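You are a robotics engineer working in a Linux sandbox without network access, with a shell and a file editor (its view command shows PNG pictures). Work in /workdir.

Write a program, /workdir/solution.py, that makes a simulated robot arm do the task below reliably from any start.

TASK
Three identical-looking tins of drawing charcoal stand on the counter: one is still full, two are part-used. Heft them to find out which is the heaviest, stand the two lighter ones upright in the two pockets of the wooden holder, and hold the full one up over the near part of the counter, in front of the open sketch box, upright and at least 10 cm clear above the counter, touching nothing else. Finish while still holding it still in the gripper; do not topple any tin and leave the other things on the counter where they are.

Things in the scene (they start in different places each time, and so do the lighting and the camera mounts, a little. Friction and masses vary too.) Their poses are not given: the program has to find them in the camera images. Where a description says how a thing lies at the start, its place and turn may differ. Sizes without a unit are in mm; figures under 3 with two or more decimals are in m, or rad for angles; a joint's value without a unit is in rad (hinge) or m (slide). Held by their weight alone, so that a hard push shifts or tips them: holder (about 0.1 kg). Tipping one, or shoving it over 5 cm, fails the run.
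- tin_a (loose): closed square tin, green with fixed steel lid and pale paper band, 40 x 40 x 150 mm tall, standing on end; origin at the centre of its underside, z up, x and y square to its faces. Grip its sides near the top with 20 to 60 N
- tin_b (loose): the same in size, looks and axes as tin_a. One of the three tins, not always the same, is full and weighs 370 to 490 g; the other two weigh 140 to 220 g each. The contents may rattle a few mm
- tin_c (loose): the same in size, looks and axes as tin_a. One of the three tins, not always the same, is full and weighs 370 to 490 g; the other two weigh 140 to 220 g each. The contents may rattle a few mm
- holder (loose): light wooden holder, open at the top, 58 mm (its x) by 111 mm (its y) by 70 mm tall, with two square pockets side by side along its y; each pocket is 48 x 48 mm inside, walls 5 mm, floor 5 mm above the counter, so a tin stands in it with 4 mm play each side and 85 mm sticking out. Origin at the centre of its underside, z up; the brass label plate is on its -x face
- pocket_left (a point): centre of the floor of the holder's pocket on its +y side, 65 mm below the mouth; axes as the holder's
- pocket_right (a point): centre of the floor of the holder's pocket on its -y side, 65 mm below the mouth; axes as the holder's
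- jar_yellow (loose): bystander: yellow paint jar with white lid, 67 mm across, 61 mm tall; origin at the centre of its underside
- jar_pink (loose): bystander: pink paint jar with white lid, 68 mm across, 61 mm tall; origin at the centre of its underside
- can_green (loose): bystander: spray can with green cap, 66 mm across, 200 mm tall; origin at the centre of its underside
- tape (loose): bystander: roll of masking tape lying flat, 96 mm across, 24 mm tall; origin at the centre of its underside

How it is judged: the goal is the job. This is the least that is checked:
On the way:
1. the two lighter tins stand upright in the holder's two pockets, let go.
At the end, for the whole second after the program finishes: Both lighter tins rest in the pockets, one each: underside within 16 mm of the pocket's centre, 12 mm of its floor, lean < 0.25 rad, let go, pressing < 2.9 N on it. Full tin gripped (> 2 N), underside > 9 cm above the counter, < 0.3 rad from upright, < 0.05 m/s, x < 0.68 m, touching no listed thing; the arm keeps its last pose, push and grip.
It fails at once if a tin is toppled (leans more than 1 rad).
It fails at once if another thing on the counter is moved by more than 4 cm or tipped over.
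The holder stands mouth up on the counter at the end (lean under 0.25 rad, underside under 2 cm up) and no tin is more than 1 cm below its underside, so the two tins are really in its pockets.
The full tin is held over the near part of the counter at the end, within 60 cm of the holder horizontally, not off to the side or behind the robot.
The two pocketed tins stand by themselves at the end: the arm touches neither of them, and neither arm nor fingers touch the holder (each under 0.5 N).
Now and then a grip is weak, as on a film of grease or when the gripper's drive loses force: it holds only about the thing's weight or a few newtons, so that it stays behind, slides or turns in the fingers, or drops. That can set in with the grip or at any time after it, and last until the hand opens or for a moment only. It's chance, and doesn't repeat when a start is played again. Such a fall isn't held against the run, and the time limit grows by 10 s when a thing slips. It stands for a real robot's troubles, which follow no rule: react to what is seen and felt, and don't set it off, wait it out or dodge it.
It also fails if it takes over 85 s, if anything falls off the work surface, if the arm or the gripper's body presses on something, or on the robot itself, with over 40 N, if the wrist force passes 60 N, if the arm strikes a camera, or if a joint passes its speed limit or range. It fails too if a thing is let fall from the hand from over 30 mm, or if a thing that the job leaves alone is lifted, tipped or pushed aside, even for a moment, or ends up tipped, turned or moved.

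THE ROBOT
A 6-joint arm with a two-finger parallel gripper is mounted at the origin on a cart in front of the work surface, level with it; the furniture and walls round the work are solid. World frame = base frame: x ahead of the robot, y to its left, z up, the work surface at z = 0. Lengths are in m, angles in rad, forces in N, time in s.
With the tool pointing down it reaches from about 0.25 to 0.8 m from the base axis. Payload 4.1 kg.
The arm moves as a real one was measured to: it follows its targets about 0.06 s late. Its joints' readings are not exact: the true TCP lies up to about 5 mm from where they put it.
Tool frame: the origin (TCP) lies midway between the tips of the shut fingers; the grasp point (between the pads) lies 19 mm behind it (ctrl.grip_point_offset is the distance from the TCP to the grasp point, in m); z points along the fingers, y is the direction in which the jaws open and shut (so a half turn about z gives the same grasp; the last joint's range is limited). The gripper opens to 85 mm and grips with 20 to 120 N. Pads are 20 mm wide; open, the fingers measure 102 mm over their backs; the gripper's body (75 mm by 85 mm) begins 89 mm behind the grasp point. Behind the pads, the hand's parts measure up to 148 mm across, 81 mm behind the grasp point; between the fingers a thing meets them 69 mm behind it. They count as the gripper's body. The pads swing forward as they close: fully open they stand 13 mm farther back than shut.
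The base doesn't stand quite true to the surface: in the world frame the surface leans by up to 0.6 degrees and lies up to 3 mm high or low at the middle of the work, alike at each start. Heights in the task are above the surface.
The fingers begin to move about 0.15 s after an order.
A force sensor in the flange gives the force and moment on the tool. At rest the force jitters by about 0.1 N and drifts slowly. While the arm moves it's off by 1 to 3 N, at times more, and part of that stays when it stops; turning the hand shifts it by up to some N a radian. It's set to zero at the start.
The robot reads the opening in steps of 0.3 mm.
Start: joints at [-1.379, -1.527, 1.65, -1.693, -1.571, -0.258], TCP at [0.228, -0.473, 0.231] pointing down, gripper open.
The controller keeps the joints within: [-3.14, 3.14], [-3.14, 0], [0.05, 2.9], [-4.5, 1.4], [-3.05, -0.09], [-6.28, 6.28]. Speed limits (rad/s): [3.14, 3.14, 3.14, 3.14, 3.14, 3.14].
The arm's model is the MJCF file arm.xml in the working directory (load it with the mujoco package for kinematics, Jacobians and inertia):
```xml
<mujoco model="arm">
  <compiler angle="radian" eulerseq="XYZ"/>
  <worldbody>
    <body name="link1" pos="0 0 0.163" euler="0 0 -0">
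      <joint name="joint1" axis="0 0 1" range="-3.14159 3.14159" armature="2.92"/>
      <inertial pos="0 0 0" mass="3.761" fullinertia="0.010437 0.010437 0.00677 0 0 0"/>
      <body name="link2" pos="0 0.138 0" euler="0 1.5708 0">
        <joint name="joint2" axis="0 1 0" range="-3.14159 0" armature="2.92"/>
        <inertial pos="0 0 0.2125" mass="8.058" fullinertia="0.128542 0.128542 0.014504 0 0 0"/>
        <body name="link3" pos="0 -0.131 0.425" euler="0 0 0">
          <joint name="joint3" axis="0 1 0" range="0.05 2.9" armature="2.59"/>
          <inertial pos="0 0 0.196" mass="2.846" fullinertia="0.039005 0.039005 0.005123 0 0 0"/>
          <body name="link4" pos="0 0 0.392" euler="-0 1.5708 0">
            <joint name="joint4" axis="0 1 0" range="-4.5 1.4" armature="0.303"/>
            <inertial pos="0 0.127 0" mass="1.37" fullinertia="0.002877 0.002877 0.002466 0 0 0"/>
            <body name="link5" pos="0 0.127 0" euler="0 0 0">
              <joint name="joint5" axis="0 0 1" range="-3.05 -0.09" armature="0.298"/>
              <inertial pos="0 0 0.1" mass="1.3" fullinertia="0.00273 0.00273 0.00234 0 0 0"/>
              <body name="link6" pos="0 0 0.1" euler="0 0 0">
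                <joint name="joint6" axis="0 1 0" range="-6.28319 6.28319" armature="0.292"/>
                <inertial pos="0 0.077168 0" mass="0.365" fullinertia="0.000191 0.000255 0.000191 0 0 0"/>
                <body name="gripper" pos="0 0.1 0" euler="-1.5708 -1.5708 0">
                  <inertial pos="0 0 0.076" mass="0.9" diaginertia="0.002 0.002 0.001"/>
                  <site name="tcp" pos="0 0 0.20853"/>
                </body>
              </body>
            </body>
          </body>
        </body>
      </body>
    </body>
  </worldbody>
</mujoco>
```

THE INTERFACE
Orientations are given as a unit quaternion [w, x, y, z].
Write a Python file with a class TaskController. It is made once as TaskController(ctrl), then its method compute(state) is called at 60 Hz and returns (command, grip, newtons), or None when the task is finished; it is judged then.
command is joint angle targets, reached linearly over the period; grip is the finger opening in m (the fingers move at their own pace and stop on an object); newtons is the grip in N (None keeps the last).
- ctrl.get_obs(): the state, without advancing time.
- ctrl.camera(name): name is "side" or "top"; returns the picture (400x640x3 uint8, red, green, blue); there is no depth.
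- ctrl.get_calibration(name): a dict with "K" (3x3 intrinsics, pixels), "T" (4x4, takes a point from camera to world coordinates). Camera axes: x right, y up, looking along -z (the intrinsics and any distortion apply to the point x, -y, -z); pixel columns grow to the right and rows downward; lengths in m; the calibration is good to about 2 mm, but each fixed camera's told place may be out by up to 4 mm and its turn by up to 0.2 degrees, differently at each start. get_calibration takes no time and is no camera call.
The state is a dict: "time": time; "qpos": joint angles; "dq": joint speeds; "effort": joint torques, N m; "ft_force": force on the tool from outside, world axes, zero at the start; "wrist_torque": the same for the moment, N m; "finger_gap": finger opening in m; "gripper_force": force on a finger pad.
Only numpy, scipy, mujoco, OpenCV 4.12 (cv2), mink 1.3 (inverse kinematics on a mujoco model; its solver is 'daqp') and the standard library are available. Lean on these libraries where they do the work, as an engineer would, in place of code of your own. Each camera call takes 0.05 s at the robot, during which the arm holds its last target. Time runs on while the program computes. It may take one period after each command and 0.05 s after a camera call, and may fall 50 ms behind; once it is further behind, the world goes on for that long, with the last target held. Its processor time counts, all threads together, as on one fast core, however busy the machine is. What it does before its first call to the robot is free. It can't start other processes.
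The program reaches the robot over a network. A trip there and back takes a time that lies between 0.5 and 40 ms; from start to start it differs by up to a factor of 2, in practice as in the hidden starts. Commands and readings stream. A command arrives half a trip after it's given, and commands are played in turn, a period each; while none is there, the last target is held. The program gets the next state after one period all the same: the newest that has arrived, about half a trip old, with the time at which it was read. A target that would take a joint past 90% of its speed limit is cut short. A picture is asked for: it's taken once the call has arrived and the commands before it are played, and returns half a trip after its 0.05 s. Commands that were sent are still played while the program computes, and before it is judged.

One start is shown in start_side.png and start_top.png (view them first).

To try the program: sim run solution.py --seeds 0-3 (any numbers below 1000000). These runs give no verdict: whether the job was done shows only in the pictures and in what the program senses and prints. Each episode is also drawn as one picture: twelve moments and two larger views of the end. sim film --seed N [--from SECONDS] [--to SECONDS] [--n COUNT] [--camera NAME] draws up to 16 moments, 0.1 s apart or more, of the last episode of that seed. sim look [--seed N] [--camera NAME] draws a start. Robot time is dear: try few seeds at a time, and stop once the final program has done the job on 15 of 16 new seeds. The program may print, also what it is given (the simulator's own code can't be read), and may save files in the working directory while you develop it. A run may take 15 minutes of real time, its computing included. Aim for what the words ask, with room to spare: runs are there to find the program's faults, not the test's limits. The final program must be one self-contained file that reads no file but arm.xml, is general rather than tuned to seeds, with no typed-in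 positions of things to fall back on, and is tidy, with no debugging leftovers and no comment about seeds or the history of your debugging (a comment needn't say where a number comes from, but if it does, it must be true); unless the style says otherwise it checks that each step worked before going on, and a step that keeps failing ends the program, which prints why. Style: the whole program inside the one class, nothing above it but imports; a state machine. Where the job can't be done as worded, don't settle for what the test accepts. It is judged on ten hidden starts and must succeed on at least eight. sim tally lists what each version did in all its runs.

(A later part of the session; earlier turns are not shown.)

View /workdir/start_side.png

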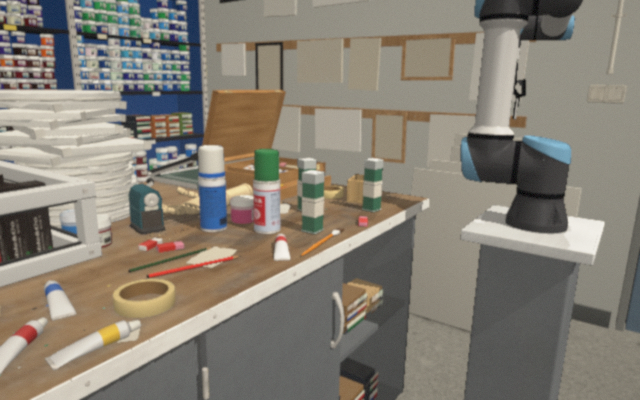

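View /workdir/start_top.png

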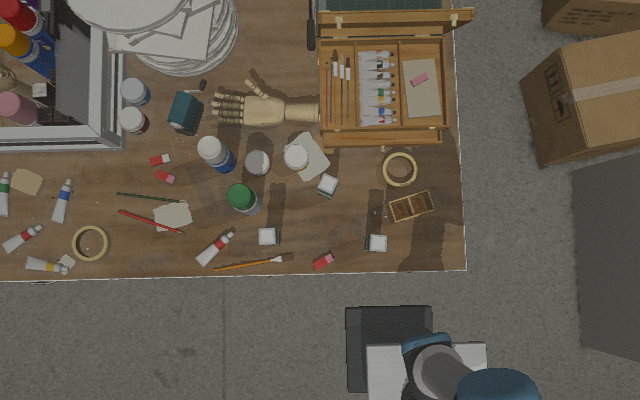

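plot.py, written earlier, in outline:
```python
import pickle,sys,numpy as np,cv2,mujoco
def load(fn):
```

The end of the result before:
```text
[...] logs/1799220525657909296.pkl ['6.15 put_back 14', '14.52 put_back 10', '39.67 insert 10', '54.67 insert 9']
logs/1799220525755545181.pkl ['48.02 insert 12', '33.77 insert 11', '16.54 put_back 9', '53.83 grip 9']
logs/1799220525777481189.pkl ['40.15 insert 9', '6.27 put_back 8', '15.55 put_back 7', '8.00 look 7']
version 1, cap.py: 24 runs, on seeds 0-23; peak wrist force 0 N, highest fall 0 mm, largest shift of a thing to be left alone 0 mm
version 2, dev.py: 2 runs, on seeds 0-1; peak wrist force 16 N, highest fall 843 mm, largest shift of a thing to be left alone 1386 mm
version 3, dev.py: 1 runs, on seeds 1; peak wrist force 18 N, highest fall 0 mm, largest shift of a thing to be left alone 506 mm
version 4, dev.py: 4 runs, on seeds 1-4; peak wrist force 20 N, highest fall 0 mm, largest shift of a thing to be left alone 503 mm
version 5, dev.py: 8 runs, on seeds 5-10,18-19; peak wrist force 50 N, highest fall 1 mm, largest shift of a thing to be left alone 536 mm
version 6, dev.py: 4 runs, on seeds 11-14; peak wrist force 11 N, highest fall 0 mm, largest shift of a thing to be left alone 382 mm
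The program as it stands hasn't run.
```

```bash
cd /workdir; cat > byst.py <<'E'
from plot import *
import glob
ims=[]
for fn in sorted(glob.glob('logs/*.pkl'))[int(sys.argv[1]):]:
    A=load(fn); I=[]; last=None
    for r in A:
        if r[0]=='im': last=r[3]
        if r[0]=='look': I.append(last)
    a,b=(cv2.GaussianBlur(i.astype(np.float32),(0,0),.7)[110:290,170:480] for i in (I[0],I[-1]))
    ims.append(cv2.resize((a*.35+np.abs(a-b).max(2,keepdims=True)*[6,0,0]).clip(0,255).astype(np.uint8),None,fx=1.5,fy=1.5))
while len(ims)%4: ims.append(ims[0]*0)
cv2.imwrite('pics/z.png',np.vstack([np.hstack(ims[i:i+4]) for i in range(0,len(ims),4)])[...,::-1])
E
python byst.py -16
cat solution.py devtail.py > inj.py; cat >> inj.py <<'E'
_D=TaskController
class TaskController(_D):
    PLAN=None
    def compute(s,st):
        r=super().compute(st)
        if r is None: return r
        if s.PLAN is None:
            k=int(round(s.tins[0][1]*1e4)) if s.tins else None
            if k is None: return r
            s.PLAN=list(PLANS[int(np.argmin([abs(s.holder[0]-h) for h in HOLD]))]); s._n=0; s._prev=None; s._left=0
        s._n=s._n+1 if s.state==s._prev else 0; s._prev=s.state
        if s.PLAN and s.state==s.PLAN[0][0] and s._n==s.PLAN[0][1]:
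            print('  INJECT',s.PLAN[0],st['time']); s._left=s.PLAN.pop(0)[2]
        if s._left>0:
            s._left-=1; return r[0],0.0405,r[2]
        return r
HOLD=[.4942,.5033,.5727,.5594]
PLANS=[[('carry',90,3),('hold',60,4)],[('carry',100,30)],[('insert',90,30)],[('hold',110,30)]]
E
sim run inj.py --seeds 11-14 | grep -v "printed"
```

View /workdir/pics/z.png

```text
seed 11: ran (59.73 s, 0.72 s of it while the program computed)
  peaks (forces smoothed over 0.04 s; joint_speed as a share of its limit): {'wrist_N': 9.23, 'joint_speed': 0.7}
    logs/1799220659542666946.pkl
    [  6.4 s] tin 2 weighs 4.19 N
    [ 15.8 s] tin 0 weighs 1.77 N
    [ 25.3 s] tin 1 weighs 2.00 N
      INJECT ('carry', 90, 3) 26.8417
      sag 0.7
      aim [3.9 1. ]
      look 36.1 [[572.1, 229.7, 84.1], [484.6, 7.7, 68.0], [390.9, 175.2, 62.6], [494.2, 33.2, -21.4]] c [ 3.7 -0.4] {1: [0.4, -0.7]}
    [ 41.1 s] tin 0 weighs 1.72 N
      aim [4.3 0.1]
      look 50.4 [[504.3, 57.6, 68.1], [484.9, 8.2, 68.3], [390.9, 175.2, 62.6], [494.2, 33.2, -21.4]] c [ 3.7 -0.4] {0: [0.5, -0.0], 1: [0.4, -0.1]}
    [ 55.5 s] tin 2 weighs 4.22 N
      INJECT ('hold', 60, 4) 56.4667
      sag 10.9
      sag 11.0
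    [ 58.4 s] done: tin 2 is the full one and is held up, the others stand in the holder
seed 12: ran (73.48 s, 1.09 s of it while the program computed)
  peaks (forces smoothed over 0.04 s; joint_speed as a share of its limit): {'wrist_N': 9.84, 'joint_speed': 0.71}
    logs/1799220659451816032.pkl
    [  6.3 s] tin 2 weighs 1.93 N
    [ 15.4 s] tin 0 weighs 4.51 N
    [ 24.8 s] tin 1 weighs 1.90 N
      INJECT ('carry', 100, 30) 26.425
    [ 27.7 s] tin 1 slipped out of the hand
    [ 34.4 s] tin 2 weighs 1.95 N
      aim [4.  0.5]
      look 43.8 [[541.4, 380.5, 27.9], [594.8, 90.3, 47.5], [497.1, -43.7, 74.6], [503.3, -17.9, -15.0]] c [ 0.7 -0.8] {2: [0.6, 0.0]}
    [ 48.1 s] the fingers did not close on tin 1
      look 49.8 [[541.5, 380.4, 27.9], [594.7, 90.3, 47.6], [497.2, -43.7, 74.7], [503.3, -17.9, -15.0]] c [ 0.7 -0.8] {2: [0.7, 0.0]}
    [ 54.1 s] the fingers did not close on tin 1
      look 55.9 [[541.4, 380.5, 27.9], [594.8, 90.3, 47.7], [497.0, -43.7, 74.7], [503.3, -17.9, -15.0]] c [ 0.7 -0.8] {2: [0.6, -0.1]}
    [ 60.1 s] the fingers did not close on tin 1
      look 61.9 [[541.4, 380.5, 27.8], [594.8, 90.3, 47.6], [497.0, -43.8, 74.7], [503.3, -17.9, -15.0]] c [ 0.7 -0.8] {2: [0.6, -0.1]}
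    [ 66.2 s] the fingers did not close on tin 1
      look 67.9 [[541.4, 380.5, 27.8], [594.8, 90.3, 47.5], [497.2, -43.7, 74.7], [503.3, -17.9, -15.1]] c [ 0.7 -0.8] {2: [0.8, -0.0]}
    [ 72.2 s] giving up after 5 tries: the fingers did not close on tin 1
seed 13: ran (64.48 s, 0.76 s of it while the program computed)
  peaks (forces smoothed over 0.04 s; joint_speed as a share of its limit): {'wrist_N': 11.69, 'joint_speed': 0.71}
    logs/1799220659468983271.pkl
    [  5.4 s] tin 1 weighs 1.89 N
    [ 13.5 s] tin 2 weighs 1.54 N
    [ 23.2 s] tin 0 weighs 4.25 N
    [ 32.6 s] tin 1 weighs 1.94 N
      aim [-0.3 -1.1]
      INJECT ('insert', 90, 30) 36.4833
      feel True 63.2
    [ 37.2 s] tin 1 touched a wall of the pocket
      feel False 72.4
    [ 38.2 s] tin 1 slipped out of the hand
      look 39.5 [[544.9, 393.8, 15.9], [566.1, -58.5, 78.7], [476.7, 282.3, 87.6], [568.8, -27.0, -12.1]] c [ 0.5 -0.2] {1: [4.0, -4.8]}
    [ 44.6 s] tin 2 weighs 1.52 N
      aim [ 0.7 -0.9]
      look 54.5 [[544.9, 393.8, 15.9], [566.2, -58.5, 78.8], [574.8, -1.3, 77.4], [568.8, -27.0, -12.1]] c [ 0.5 -0.2] {1: [4.0, -4.8], 2: [0.5, -0.1]}
    [ 59.7 s] tin 0 weighs 4.24 N
      sag -1.4
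      sag -1.5
    [ 63.2 s] done: tin 0 is the full one and is held up, the others stand in the holder
seed 14: ran (99.58 s, 1.13 s of it while the program computed)
  peaks (forces smoothed over 0.04 s; joint_speed as a share of its limit): {'wrist_N': 10.97, 'joint_speed': 0.71}
    logs/1799220659340895618.pkl
    [  5.5 s] tin 0 weighs 1.98 N
    [ 14.6 s] tin 2 weighs 1.86 N
    [ 24.2 s] tin 1 weighs 4.12 N
    [ 32.8 s] tin 0 weighs 1.96 N
      sag 6.5
      aim [-0.8 -0.8]
      feel True 4.3
      look 41.8 [[567.6, -57.6, 16.2], [513.5, 453.8, 76.9], [581.2, 314.4, 52.4], [559.4, -32.0, 16.3]] c [ 3.9 -5.1] {0: [0.7, -0.4]}
    [ 46.9 s] tin 2 weighs 1.85 N
      aim [-1.6 -0.1]
      look 56.9 [[567.6, -57.6, 16.2], [513.5, 453.8, 76.9], [552.8, -7.3, 16.2], [559.4, -32.0, 16.3]] c [ 3.9 -5.1] {0: [0.6, -0.4], 2: [0.6, -0.9]}
    [ 62.5 s] tin 1 weighs 4.17 N
      INJECT ('hold', 110, 30) 64.3833
    [ 65.7 s] tin 1 slipped out of the hand
      look 67.4 [[567.7, -57.6, 16.2], [481.5, 262.6, 74.5], [552.8, -7.3, 16.2], [559.4, -32.0, 16.3]] c [ 3.9 -5.1] {0: [0.7, -0.4], 2: [0.6, -1.0]}
    [ 71.9 s] the fingers did not close on tin 1
      look 74.0 [[567.7, -57.6, 16.2], [481.5, 262.6, 74.5], [552.8, -7.3, 16.2], [559.4, -32.0, 16.3]] c [ 3.9 -5.1] {0: [0.7, -0.4], 2: [0.6, -1.0]}
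    [ 78.5 s] the fingers did not close on tin 1
      look 80.5 [[567.7, -57.6, 16.2], [481.5, 262.6, 74.5], [552.8, -7.3, 16.2], [559.4, -32.0, 16.3]] c [ 3.9 -5.1] {0: [0.7, -0.3], 2: [0.6, -1.0]}
    [ 85.1 s] the fingers did not close on tin 1
      look 87.1 [[567.7, -57.6, 16.2], [481.5, 262.6, 74.5], [552.8, -7.3, 16.2], [559.4, -32.0, 16.3]] c [ 3.9 -5.1] {0: [0.7, -0.4], 2: [0.5, -0.9]}
    [ 91.7 s] the fingers did not close on tin 1
      look 93.7 [[567.6, -57.6, 16.2], [481.5, 262.6, 74.6], [552.8, -7.4, 16.2], [559.4, -32.0, 16.3]] c [ 3.9 -5.1] {0: [0.7, -0.4], 2: [0.6, -1.0]}
    [ 98.3 s] giving up after 5 tries: the fingers did not close on tin 1
seed 11 drawn, picture: /workdir/pics/film_47_11.png
seed 12 drawn, picture: /workdir/pics/film_47_12.png
seed 13 drawn, picture: /workdir/pics/film_47_13.png
seed 14 drawn, picture: /workdir/pics/film_47_14.png
4 run
```

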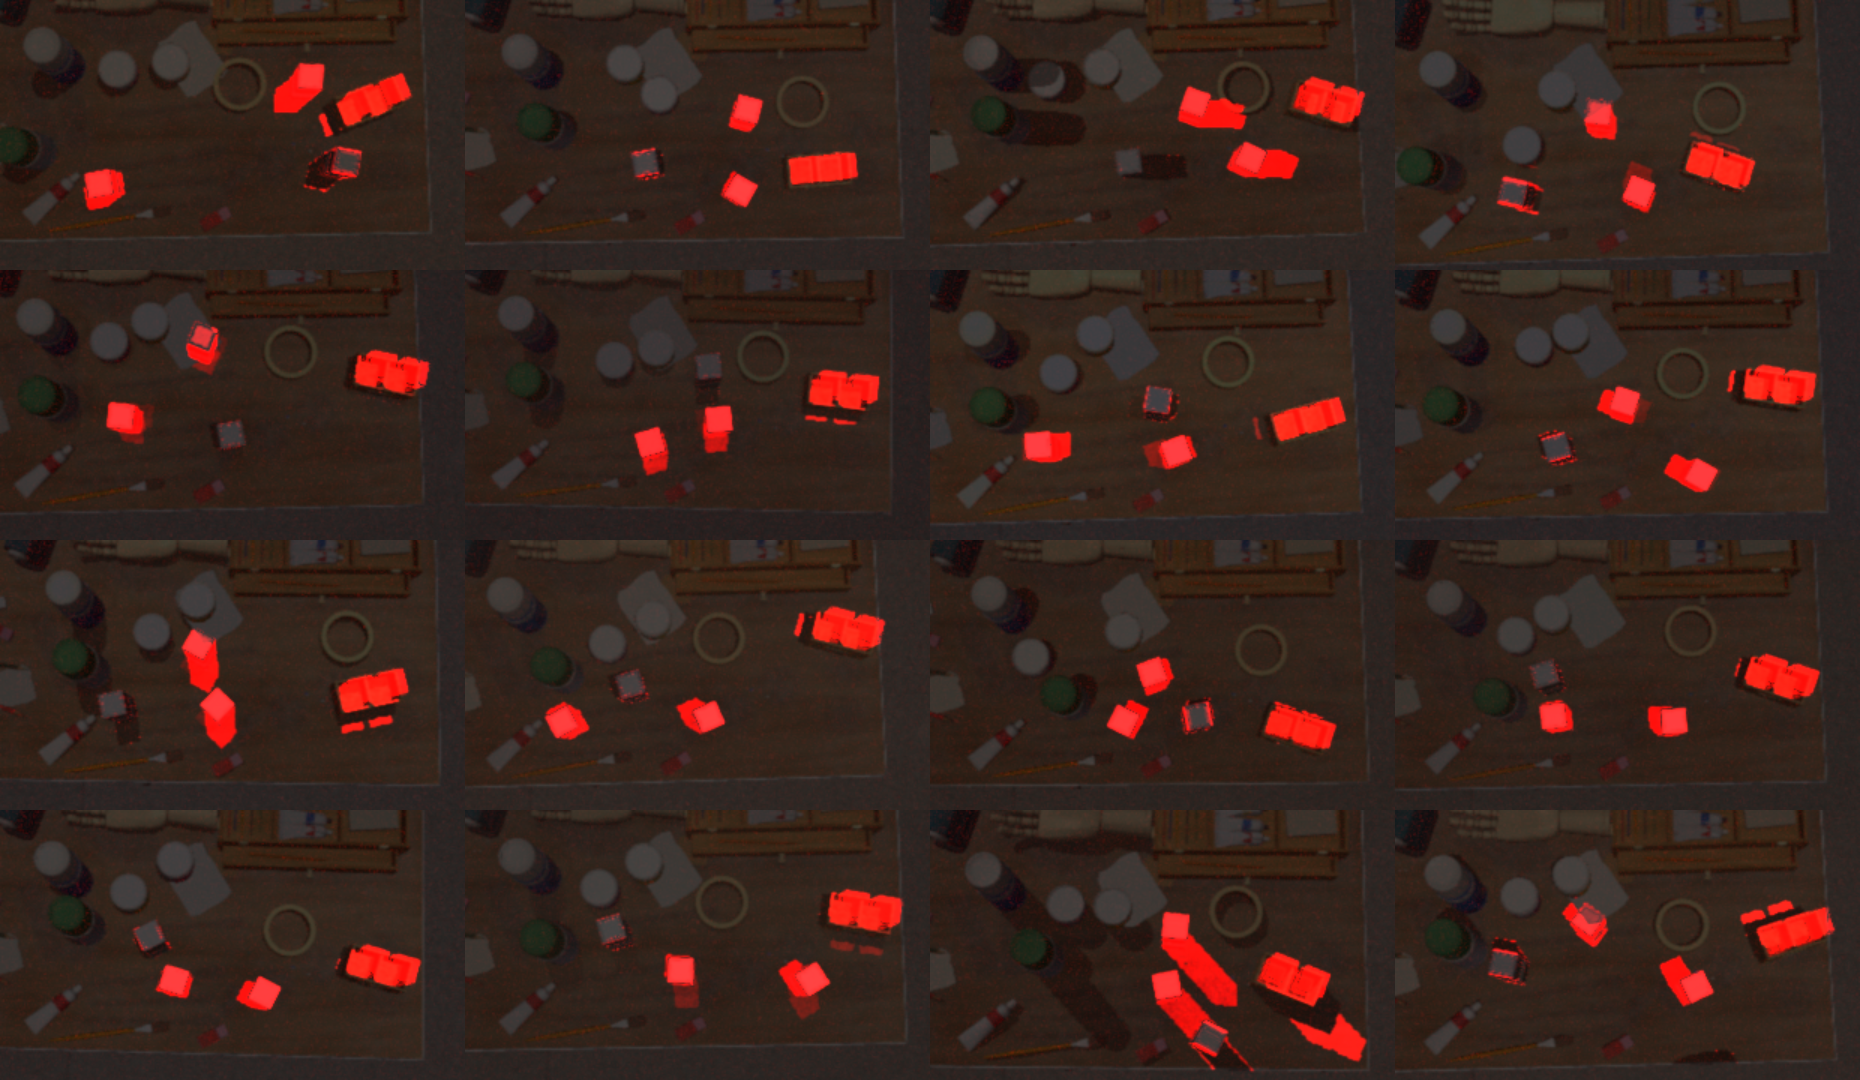

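View /workdir/pics/film_47_14.png

```bash
cd /workdir; cat > drop.py <<'E'
import mujoco,numpy as np
m=mujoco.MjModel.from_xml_string('<mujoco><option timestep="0.001" cone="elliptic"/><default><geom friction="0.6" solref="0.005 1"/></default><worldbody><geom type="plane" size="1 1 1"/><body><freejoint/><geom type="box" size=".02 .02 .075" mass=".2"/></body></worldbody></mujoco>')
d=mujoco.MjData(m); rng=np.random.default_rng(0)
for h in (.03,.08,.105,.145):
    row=[]
    for v in (0,.1,.15,.2,.3):
        n=0
        for k in range(30):
            mujoco.mj_resetData(m,d); a=rng.uniform(0,6.28); d.qpos[2]=.075+h; d.qvel[:2]=v*np.cos(a),v*np.sin(a); d.qvel[3:5]=rng.normal(0,.15,2)
            mujoco.mj_step(m,d,1500); n+=d.qpos[2]<.05
        row.append(n/30)
    print(h,np.round(row,2))
E
python drop.py
```

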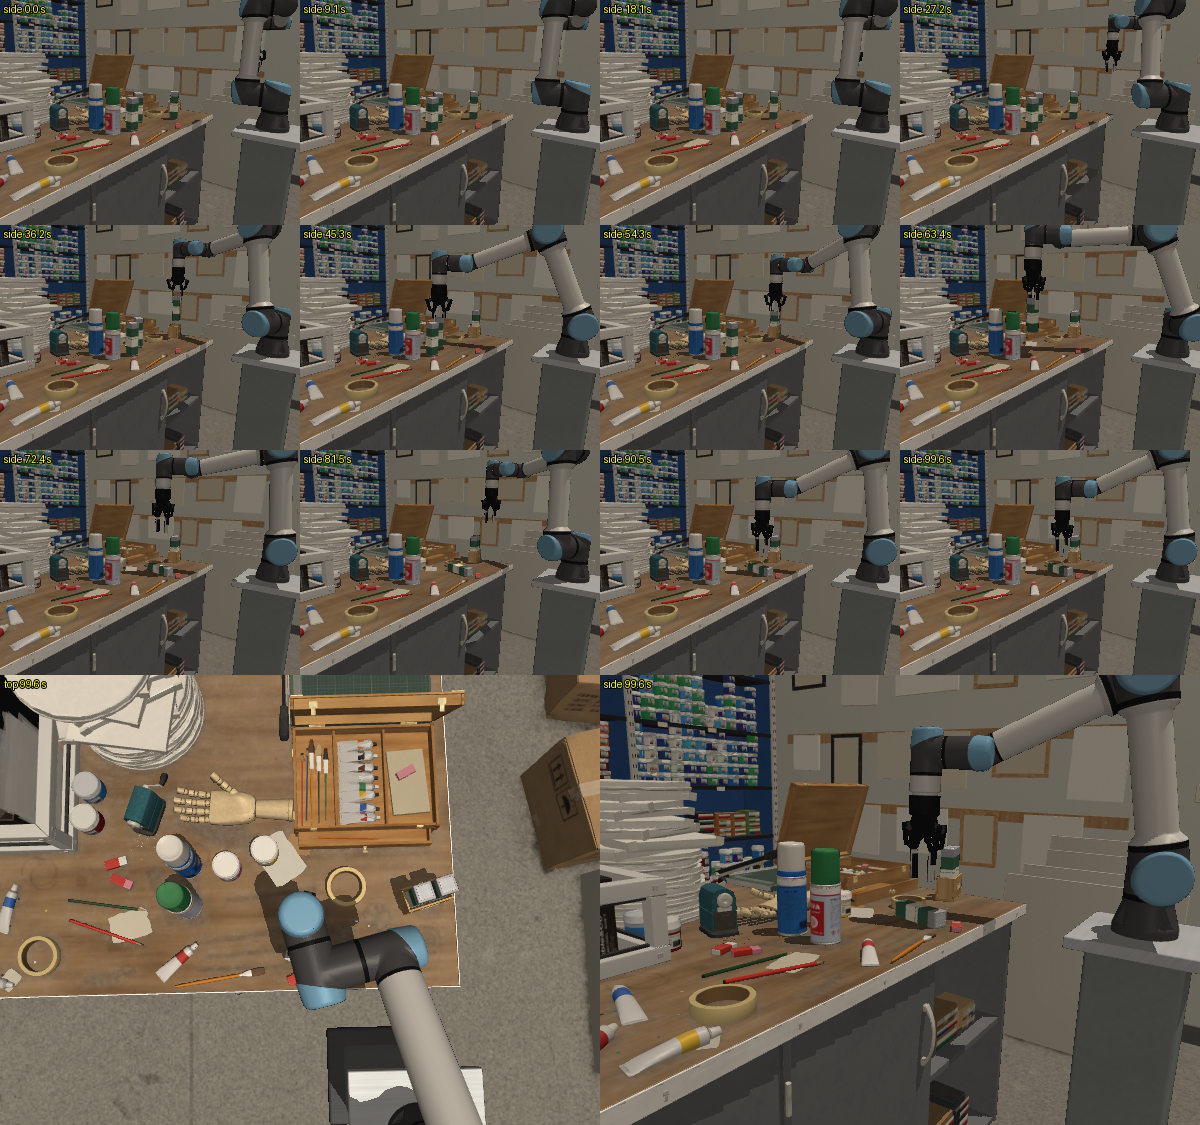

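```text
0.03 [0.   0.   0.03 0.03 0.  ]
0.08 [0.   0.   0.03 0.13 0.  ]
0.105 [0.23 0.07 0.13 0.07 0.03]
0.145 [0.23 0.13 0.3  0.4  0.13]
```

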